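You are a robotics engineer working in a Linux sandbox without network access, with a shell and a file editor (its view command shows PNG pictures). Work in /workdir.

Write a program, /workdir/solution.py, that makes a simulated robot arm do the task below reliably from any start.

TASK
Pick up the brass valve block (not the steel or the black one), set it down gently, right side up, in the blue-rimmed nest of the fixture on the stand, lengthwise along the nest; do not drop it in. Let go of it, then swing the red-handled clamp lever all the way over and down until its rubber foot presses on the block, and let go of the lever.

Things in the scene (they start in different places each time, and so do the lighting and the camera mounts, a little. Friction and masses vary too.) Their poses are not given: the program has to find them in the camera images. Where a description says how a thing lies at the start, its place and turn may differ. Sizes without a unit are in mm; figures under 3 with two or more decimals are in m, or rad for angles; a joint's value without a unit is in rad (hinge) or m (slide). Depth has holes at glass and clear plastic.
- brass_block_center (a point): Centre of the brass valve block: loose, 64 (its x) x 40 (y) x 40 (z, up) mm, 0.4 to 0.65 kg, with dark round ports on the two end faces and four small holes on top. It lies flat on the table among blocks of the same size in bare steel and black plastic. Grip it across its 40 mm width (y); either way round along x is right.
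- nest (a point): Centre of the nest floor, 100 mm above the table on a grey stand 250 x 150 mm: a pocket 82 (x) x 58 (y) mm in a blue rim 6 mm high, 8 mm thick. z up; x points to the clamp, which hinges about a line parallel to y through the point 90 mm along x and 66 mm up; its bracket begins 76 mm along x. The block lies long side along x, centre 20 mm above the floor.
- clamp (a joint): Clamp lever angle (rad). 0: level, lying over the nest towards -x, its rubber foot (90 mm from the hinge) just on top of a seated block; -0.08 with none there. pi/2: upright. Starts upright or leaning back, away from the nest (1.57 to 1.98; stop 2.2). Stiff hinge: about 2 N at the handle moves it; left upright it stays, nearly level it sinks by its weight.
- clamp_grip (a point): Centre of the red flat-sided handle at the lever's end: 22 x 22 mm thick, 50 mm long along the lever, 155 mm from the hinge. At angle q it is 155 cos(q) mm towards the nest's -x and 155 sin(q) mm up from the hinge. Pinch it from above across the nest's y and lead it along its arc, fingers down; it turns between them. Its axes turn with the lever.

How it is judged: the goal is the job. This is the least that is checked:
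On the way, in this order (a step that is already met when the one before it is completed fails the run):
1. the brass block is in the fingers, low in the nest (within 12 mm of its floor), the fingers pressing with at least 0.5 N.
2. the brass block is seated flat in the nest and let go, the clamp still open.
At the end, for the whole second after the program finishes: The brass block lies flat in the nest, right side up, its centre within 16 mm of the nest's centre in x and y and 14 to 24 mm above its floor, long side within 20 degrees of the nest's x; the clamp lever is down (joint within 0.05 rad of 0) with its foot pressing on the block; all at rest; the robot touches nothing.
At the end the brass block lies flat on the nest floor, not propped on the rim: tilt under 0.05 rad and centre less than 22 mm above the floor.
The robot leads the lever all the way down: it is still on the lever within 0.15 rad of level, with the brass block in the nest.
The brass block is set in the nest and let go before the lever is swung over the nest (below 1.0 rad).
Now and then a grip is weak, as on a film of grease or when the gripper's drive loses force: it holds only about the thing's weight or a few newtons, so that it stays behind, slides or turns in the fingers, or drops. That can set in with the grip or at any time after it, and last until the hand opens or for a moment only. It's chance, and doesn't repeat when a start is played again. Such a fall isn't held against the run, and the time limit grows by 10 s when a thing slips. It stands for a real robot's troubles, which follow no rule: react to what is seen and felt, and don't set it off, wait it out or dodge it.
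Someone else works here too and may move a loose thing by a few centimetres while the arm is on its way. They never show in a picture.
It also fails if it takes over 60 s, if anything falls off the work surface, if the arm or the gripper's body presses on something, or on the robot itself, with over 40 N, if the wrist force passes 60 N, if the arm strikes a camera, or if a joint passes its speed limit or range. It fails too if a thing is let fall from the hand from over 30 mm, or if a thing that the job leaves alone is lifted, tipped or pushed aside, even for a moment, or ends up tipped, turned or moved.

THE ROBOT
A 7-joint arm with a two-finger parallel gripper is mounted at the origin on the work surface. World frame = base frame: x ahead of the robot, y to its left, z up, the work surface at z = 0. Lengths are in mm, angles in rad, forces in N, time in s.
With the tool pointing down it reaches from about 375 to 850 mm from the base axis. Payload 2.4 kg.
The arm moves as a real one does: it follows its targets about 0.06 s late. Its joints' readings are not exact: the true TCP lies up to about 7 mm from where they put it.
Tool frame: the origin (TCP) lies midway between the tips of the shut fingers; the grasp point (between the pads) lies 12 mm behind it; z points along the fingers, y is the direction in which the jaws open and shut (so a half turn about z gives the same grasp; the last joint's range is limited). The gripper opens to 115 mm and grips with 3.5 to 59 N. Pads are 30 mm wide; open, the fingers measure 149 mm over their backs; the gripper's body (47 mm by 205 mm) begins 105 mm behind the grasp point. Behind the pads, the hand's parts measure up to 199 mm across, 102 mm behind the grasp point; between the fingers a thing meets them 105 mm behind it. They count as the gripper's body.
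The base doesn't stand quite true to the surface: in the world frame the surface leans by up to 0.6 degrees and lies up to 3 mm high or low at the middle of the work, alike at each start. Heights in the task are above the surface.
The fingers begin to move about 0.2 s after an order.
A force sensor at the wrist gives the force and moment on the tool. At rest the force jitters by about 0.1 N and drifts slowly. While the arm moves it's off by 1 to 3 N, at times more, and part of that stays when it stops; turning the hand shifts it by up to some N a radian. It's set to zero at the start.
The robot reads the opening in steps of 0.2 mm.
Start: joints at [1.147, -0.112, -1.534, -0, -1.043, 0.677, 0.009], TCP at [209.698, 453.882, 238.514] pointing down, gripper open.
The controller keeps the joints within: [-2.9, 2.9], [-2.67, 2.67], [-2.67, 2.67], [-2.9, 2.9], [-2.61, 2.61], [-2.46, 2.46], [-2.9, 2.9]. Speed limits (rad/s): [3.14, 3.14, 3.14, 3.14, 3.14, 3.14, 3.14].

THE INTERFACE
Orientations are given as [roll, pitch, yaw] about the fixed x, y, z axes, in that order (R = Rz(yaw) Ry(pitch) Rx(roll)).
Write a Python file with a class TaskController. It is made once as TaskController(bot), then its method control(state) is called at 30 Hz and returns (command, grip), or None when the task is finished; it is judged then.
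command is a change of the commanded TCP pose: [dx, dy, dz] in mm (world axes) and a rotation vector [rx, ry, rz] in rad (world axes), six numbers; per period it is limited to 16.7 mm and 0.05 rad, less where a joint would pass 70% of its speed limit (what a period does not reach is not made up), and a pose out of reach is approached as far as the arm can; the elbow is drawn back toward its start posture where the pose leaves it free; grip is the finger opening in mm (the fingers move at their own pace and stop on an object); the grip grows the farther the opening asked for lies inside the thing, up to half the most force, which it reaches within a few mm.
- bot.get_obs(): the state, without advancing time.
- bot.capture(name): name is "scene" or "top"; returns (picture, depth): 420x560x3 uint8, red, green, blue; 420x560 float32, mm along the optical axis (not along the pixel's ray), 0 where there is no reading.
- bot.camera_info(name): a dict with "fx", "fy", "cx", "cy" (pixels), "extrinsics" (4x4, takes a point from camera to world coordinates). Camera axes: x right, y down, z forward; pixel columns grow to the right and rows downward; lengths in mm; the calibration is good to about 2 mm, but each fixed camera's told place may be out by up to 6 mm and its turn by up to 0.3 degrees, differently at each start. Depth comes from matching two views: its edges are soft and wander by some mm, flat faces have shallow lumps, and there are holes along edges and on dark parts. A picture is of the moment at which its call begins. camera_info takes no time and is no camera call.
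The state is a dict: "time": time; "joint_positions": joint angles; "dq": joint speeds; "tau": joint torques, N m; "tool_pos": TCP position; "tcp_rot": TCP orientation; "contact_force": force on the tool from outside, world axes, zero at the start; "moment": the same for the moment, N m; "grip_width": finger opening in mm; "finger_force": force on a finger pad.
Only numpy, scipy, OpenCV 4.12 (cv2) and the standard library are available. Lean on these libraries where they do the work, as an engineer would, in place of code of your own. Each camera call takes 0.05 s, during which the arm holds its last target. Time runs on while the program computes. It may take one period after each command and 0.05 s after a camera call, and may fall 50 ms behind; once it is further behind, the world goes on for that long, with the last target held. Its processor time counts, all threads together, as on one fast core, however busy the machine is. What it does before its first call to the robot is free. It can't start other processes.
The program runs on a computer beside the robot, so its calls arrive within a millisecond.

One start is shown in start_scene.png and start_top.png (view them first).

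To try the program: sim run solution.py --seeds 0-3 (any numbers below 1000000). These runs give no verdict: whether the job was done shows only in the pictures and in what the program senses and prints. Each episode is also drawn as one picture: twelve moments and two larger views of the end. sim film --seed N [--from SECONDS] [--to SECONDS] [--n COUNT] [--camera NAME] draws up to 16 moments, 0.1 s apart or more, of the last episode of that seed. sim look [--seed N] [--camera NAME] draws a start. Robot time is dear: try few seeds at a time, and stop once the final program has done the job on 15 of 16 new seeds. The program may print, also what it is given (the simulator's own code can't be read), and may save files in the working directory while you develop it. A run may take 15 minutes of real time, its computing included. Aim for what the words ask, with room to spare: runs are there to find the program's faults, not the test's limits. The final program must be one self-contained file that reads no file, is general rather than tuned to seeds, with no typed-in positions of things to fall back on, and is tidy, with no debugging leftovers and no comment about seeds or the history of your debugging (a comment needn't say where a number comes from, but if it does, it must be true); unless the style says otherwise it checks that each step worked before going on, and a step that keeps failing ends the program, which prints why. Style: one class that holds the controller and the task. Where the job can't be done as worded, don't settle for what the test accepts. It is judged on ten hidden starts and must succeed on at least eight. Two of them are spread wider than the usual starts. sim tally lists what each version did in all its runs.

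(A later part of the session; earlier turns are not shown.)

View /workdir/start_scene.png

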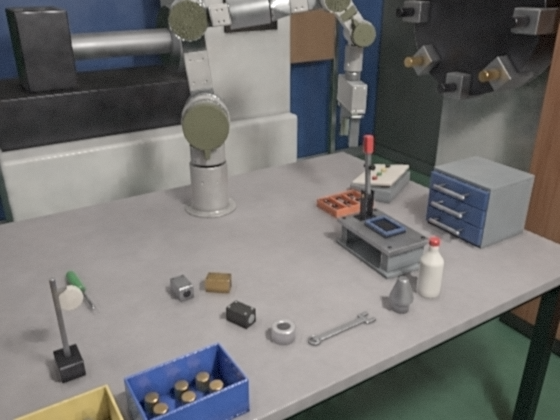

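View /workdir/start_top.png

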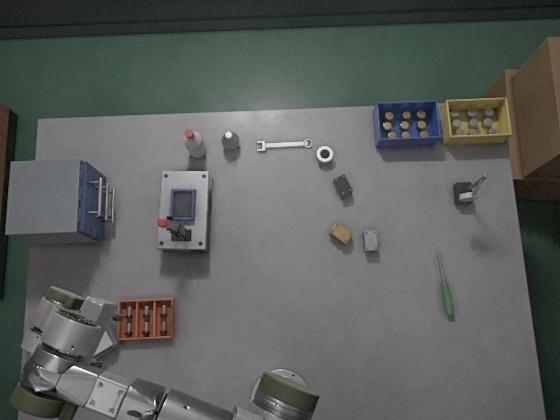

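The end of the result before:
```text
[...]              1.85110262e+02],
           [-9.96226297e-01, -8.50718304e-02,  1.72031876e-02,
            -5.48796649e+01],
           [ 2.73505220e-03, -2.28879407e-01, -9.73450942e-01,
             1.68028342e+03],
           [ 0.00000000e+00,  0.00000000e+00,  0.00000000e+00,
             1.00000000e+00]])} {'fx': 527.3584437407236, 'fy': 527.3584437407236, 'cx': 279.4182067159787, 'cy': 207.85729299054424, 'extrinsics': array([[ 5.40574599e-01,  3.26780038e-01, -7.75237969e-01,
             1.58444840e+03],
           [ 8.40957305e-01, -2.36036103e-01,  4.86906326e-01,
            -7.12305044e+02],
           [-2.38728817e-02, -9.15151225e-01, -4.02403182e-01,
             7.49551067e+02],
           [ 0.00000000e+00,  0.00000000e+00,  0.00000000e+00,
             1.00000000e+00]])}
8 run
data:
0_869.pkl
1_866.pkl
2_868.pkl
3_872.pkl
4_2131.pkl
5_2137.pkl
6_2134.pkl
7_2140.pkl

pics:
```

```bash
cd /workdir; cat > v.py <<'E'
import numpy as np,pickle,glob,cv2
fs=sorted(glob.glob('data/*.pkl'))
D=[pickle.load(open(f,'rb')) for f in fs]
for n in('top','scene'):
    ims=[d[n][0][0][...,::-1] for d in D]
    ims.append(np.zeros_like(ims[0]))
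    cv2.imwrite(f'pics/all_{n}.png',np.vstack([np.hstack(ims[i*3:i*3+3]) for i in range(3)]))
def cloud(dep,c):
    v,u=np.mgrid[:420,:560]
    P=np.stack([(u-c['cx'])/c['fx']*dep,(v-c['cy'])/c['fy']*dep,dep],-1)
    E=np.array(c['extrinsics']);return P@E[:3,:3].T+E[:3,3]
d=D[0];rows=[]
for n in('top','scene'):
    im,dep=d[n][0];P=cloud(dep,d[n+'_info'])
    z=cv2.applyColorMap(np.clip((P[...,2]+15)*255/140,0,255).astype('u1'),cv2.COLORMAP_TURBO);z[dep==0]=0
    z2=cv2.applyColorMap(np.clip((P[...,2]+15)*255/30,0,255).astype('u1'),cv2.COLORMAP_TURBO);z2[dep==0]=0
    rows.append(np.hstack([im[...,::-1],z,z2]))
    a=np.array([x[1] for x in d[n]]);ok=(a>0).all(0)
    print(n,np.median(a.std(0)[ok]),np.array([x[0] for x in d[n]]).std(0).mean())
cv2.imwrite('pics/z.png',np.vstack(rows))
E
python3 v.py
```

View /workdir/pics/all_top.png

View /workdir/pics/all_scene.png

View /workdir/pics/z.png

```text
top 4.4011774 1.4027212613114228
scene 4.7310505 1.317264902966694
```

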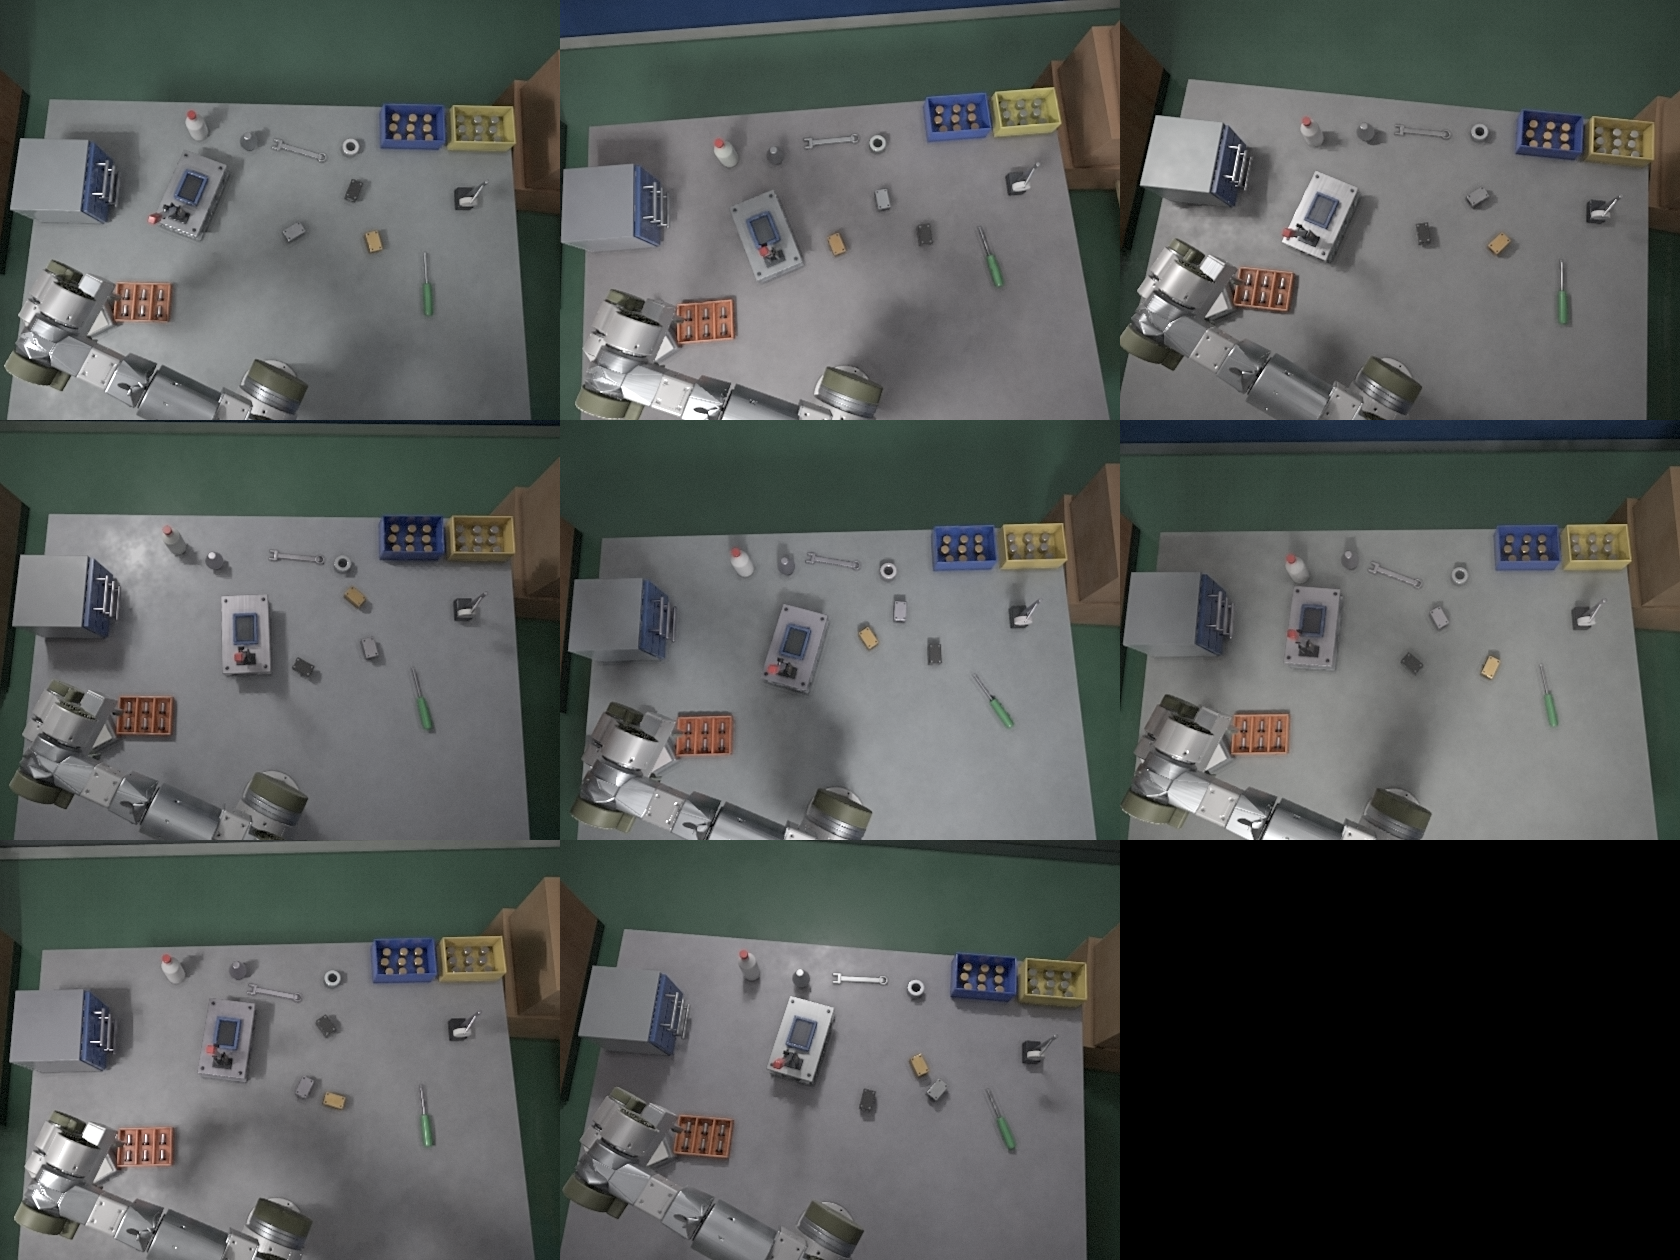

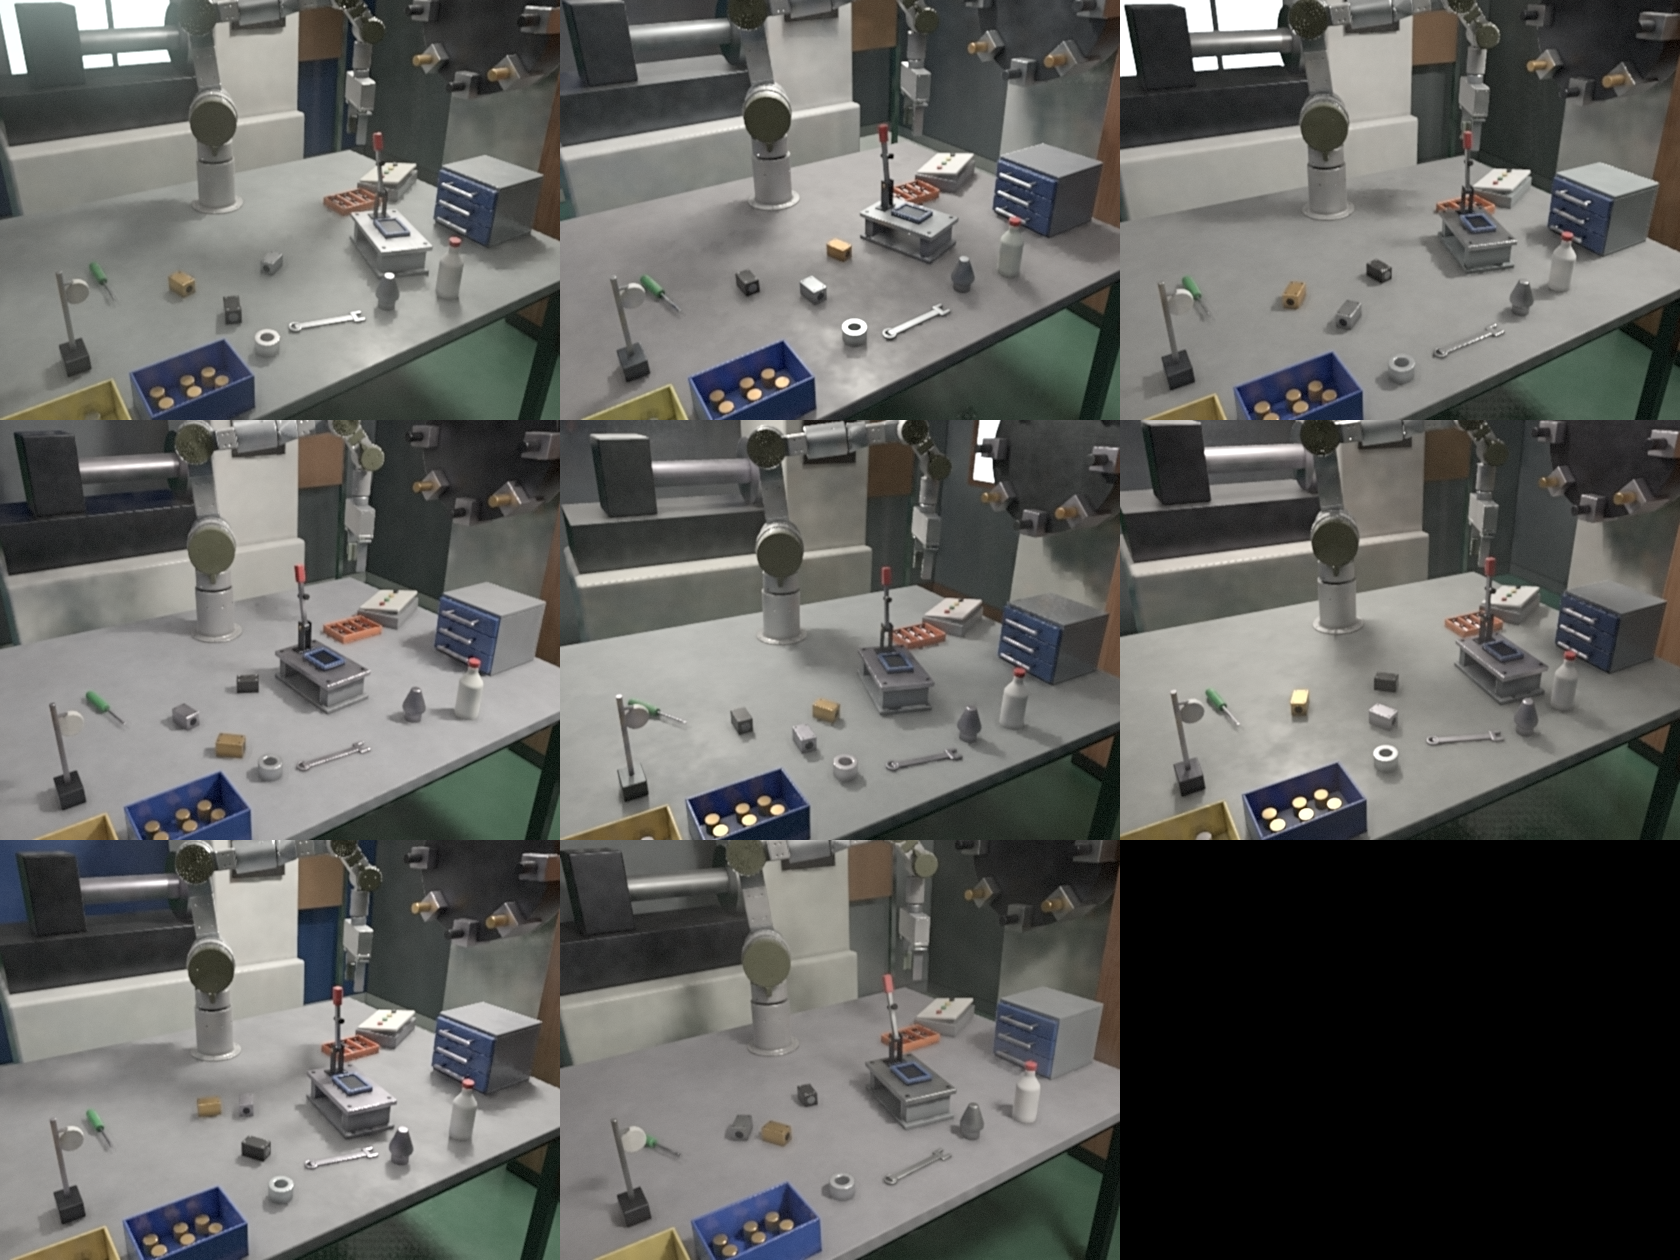

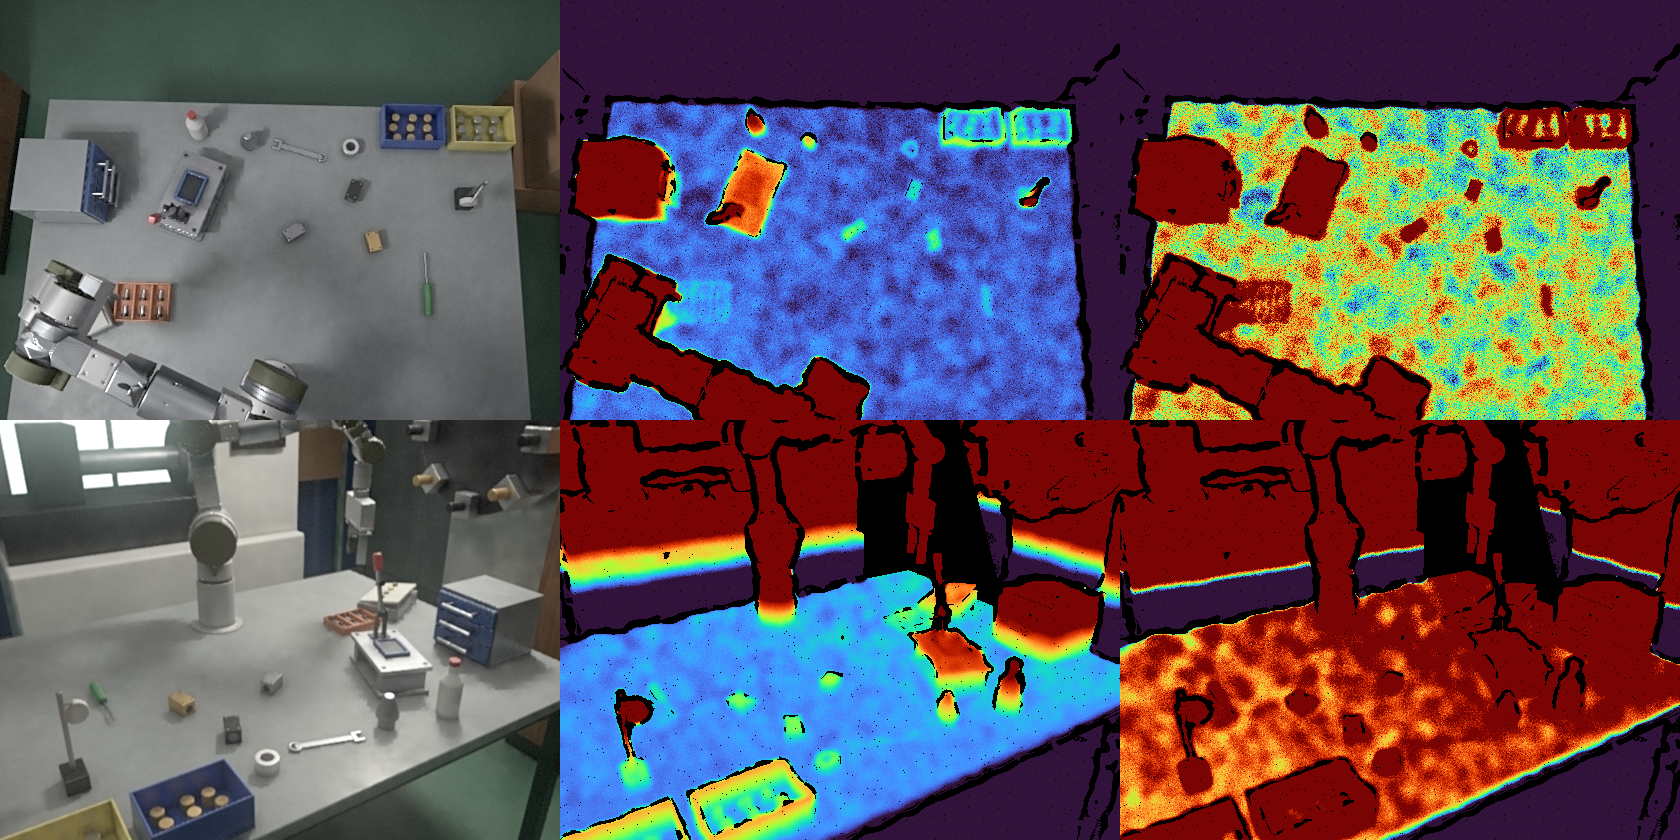

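```bash
cd /workdir; cat > v2.py <<'E'
exec(open('v.py').read().split('for n in')[0])
def cloud(dep,c):
    v,u=np.mgrid[:420,:560]
    P=np.stack([(u-c['cx'])/c['fx']*dep,(v-c['cy'])/c['fy']*dep,dep],-1)
    E=np.array(c['extrinsics']);return P@E[:3,:3].T+E[:3,3]
T=[(192,187),(203,230),(203,213),(246,210),(237,220),(193,202),(228,192),(243,193)]
S=[(392,227),(350,213),(360,223),(323,240),(334,240),(387,230),(351,242),(350,232)]
BT=[(374,241),(277,244),(379,243),(354,177),(308,218),(370,246),(334,260),(358,224)]
BS=[(181,283),(279,249),(174,294),(230,325),(266,289),(179,282),(208,267),(216,293)]
def crop(d,n,c,h,dy=0):
    im=np.mean([x[0] for x in d[n]],0).astype('u1')[...,::-1]
    return cv2.resize(im[c[1]-h+dy:c[1]+h+dy,c[0]-h:c[0]+h],(400,400),interpolation=cv2.INTER_CUBIC)
for k in (0,1):
  cv2.imwrite(f'pics/zoom{k}.png',np.hstack([np.vstack([crop(d,'top',T[i],50),crop(d,'scene',S[i],70,-35),crop(d,'top',BT[i],20),crop(d,'scene',BS[i],25)]) for i,d in enumerate(D) if i//4==k]))
for d in D:
  for n in ('top','scene'):
    dep=np.mean([x[1] for x in d[n]],0);P=cloud(dep,d[n+'_info'])
    m=(np.min([x[1] for x in d[n]],0)>0)&(P[...,0]>150)&(P[...,0]<850)&(abs(P[...,1])<600)&(abs(P[...,2])<30)
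    Q=P[m]
    for it in range(5):
        A=np.c_[Q[:,0]-550,Q[:,1],np.ones(len(Q))];c=np.linalg.lstsq(A,Q[:,2],rcond=None)[0];r=Q[:,2]-A@c;Q=Q[abs(r)<2.5*r.std()]
    print(n,np.degrees(c[:2]).round(2),c[2].round(1),r.std().round(1),end='   ')
  print()
E
python3 v2.py
```

View /workdir/pics/zoom0.png

View /workdir/pics/zoom1.png

```text
top [-0.25  0.25] 0.7 4.0   scene [-0.15  0.56] 14.3 2.8   
top [-0.25  0.49] -3.2 3.8   scene [-0.07  0.36] -0.9 3.0   
top [-0.14  0.39] 5.3 4.0   scene [-0.14  0.5 ] 8.8 2.8   
top [-0.33 -0.02] -0.7 4.0   scene [-0.15  0.12] 1.9 3.0   
top [-0.17  0.35] -0.8 4.0   scene [-0.38  0.23] 11.4 3.1   
top [0.01 0.1 ] -1.6 4.0   scene [-0.    0.31] 8.2 2.8   
top [-0.17  0.21] -2.2 3.8   scene [-0.22  0.08] 7.7 2.7   
top [0.1  0.21] 8.3 3.7   scene [-0.27  0.36] 8.7 3.0
```

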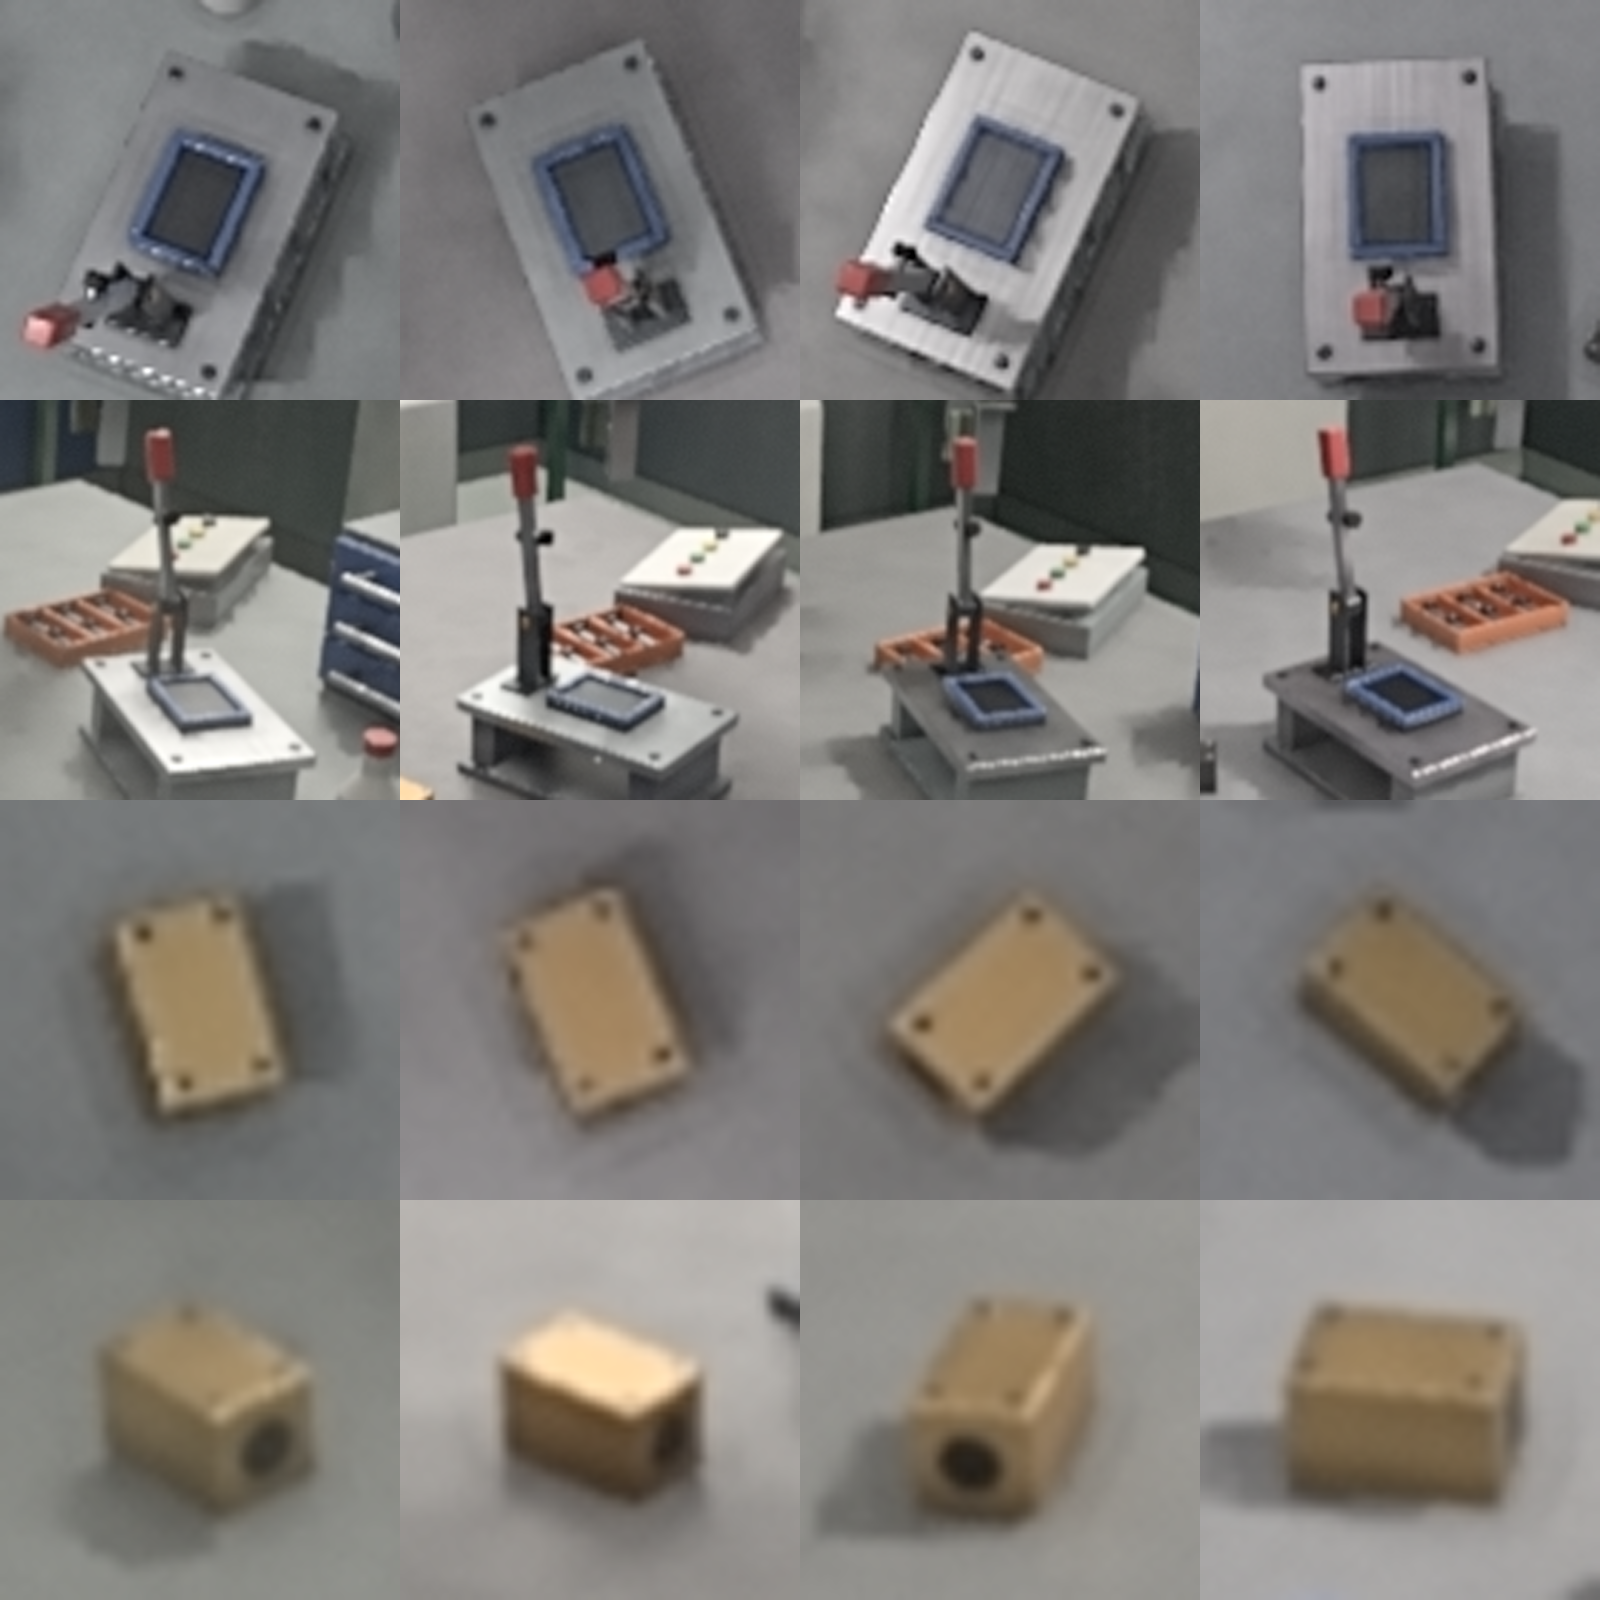

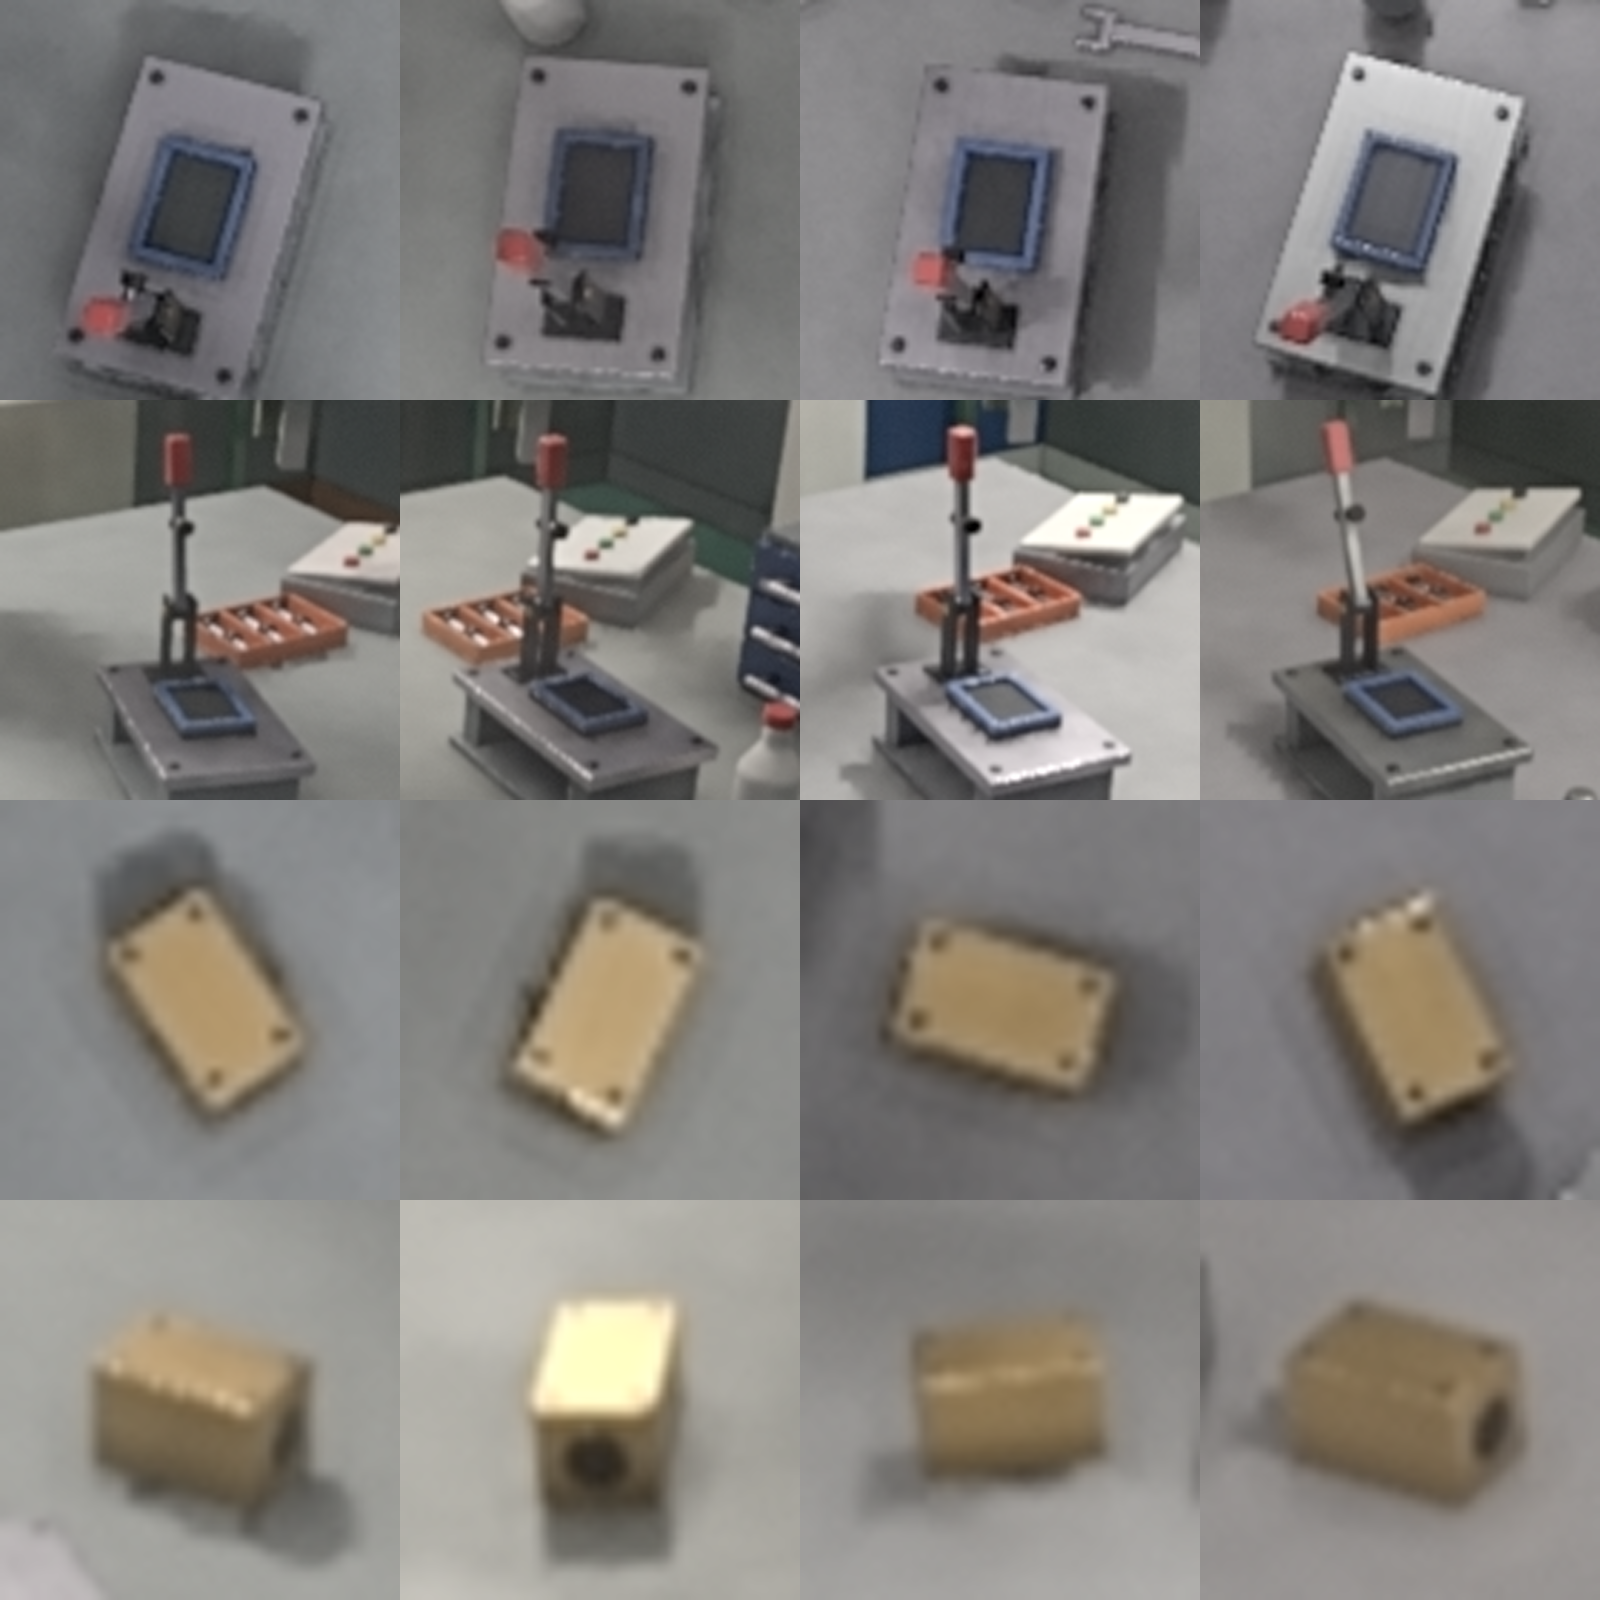

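```bash
cd /workdir; cat > m.py <<'E'
exec(open('v2.py').read().split('def crop')[0])
def masks(im):
    im=im.astype('f4'); 
    g=np.median(im[200:330:3,200:400:3].reshape(-1,3),0); im=im*(g.mean()/g)
    r,g,b=im[...,0],im[...,1],im[...,2]; s=im.mean(-1)+30
    return [((g-b)-0.8*np.maximum(r-g-0.7*(g-b),0)-2*np.maximum(g-r,0))/s,(b-np.maximum(r,g))/s,((r-g)-2*np.maximum(g-b,0))/s]
def crop(im,c,h,dy=0):
    return cv2.resize(im[c[1]-h+dy:c[1]+h+dy,c[0]-h:c[0]+h],(220,220),interpolation=cv2.INTER_NEAREST)
cols=[]
for i,d in enumerate(D):
    M={n:masks(d[n][0][0]) for n in('top','scene')}
    f=lambda m:cv2.applyColorMap(np.clip(m*500,0,255).astype('u1'),cv2.COLORMAP_TURBO)
    cols.append(np.vstack([crop(f(M['top'][0]),BT[i],20),crop(f(M['scene'][0]),BS[i],25),crop(f(M['top'][1]),T[i],30),crop(f(M['scene'][1]),S[i],30),crop(f(M['top'][2]),T[i],50),crop(f(M['scene'][2]),S[i],60,-50)]))
cv2.imwrite('pics/m.png',np.hstack(cols))
cv2.imwrite('pics/m2.png',np.vstack([np.hstack([f(m) for m in M[n]]) for n in M]))
E
python3 m.py
```

View /workdir/pics/m.png

View /workdir/pics/m2.png

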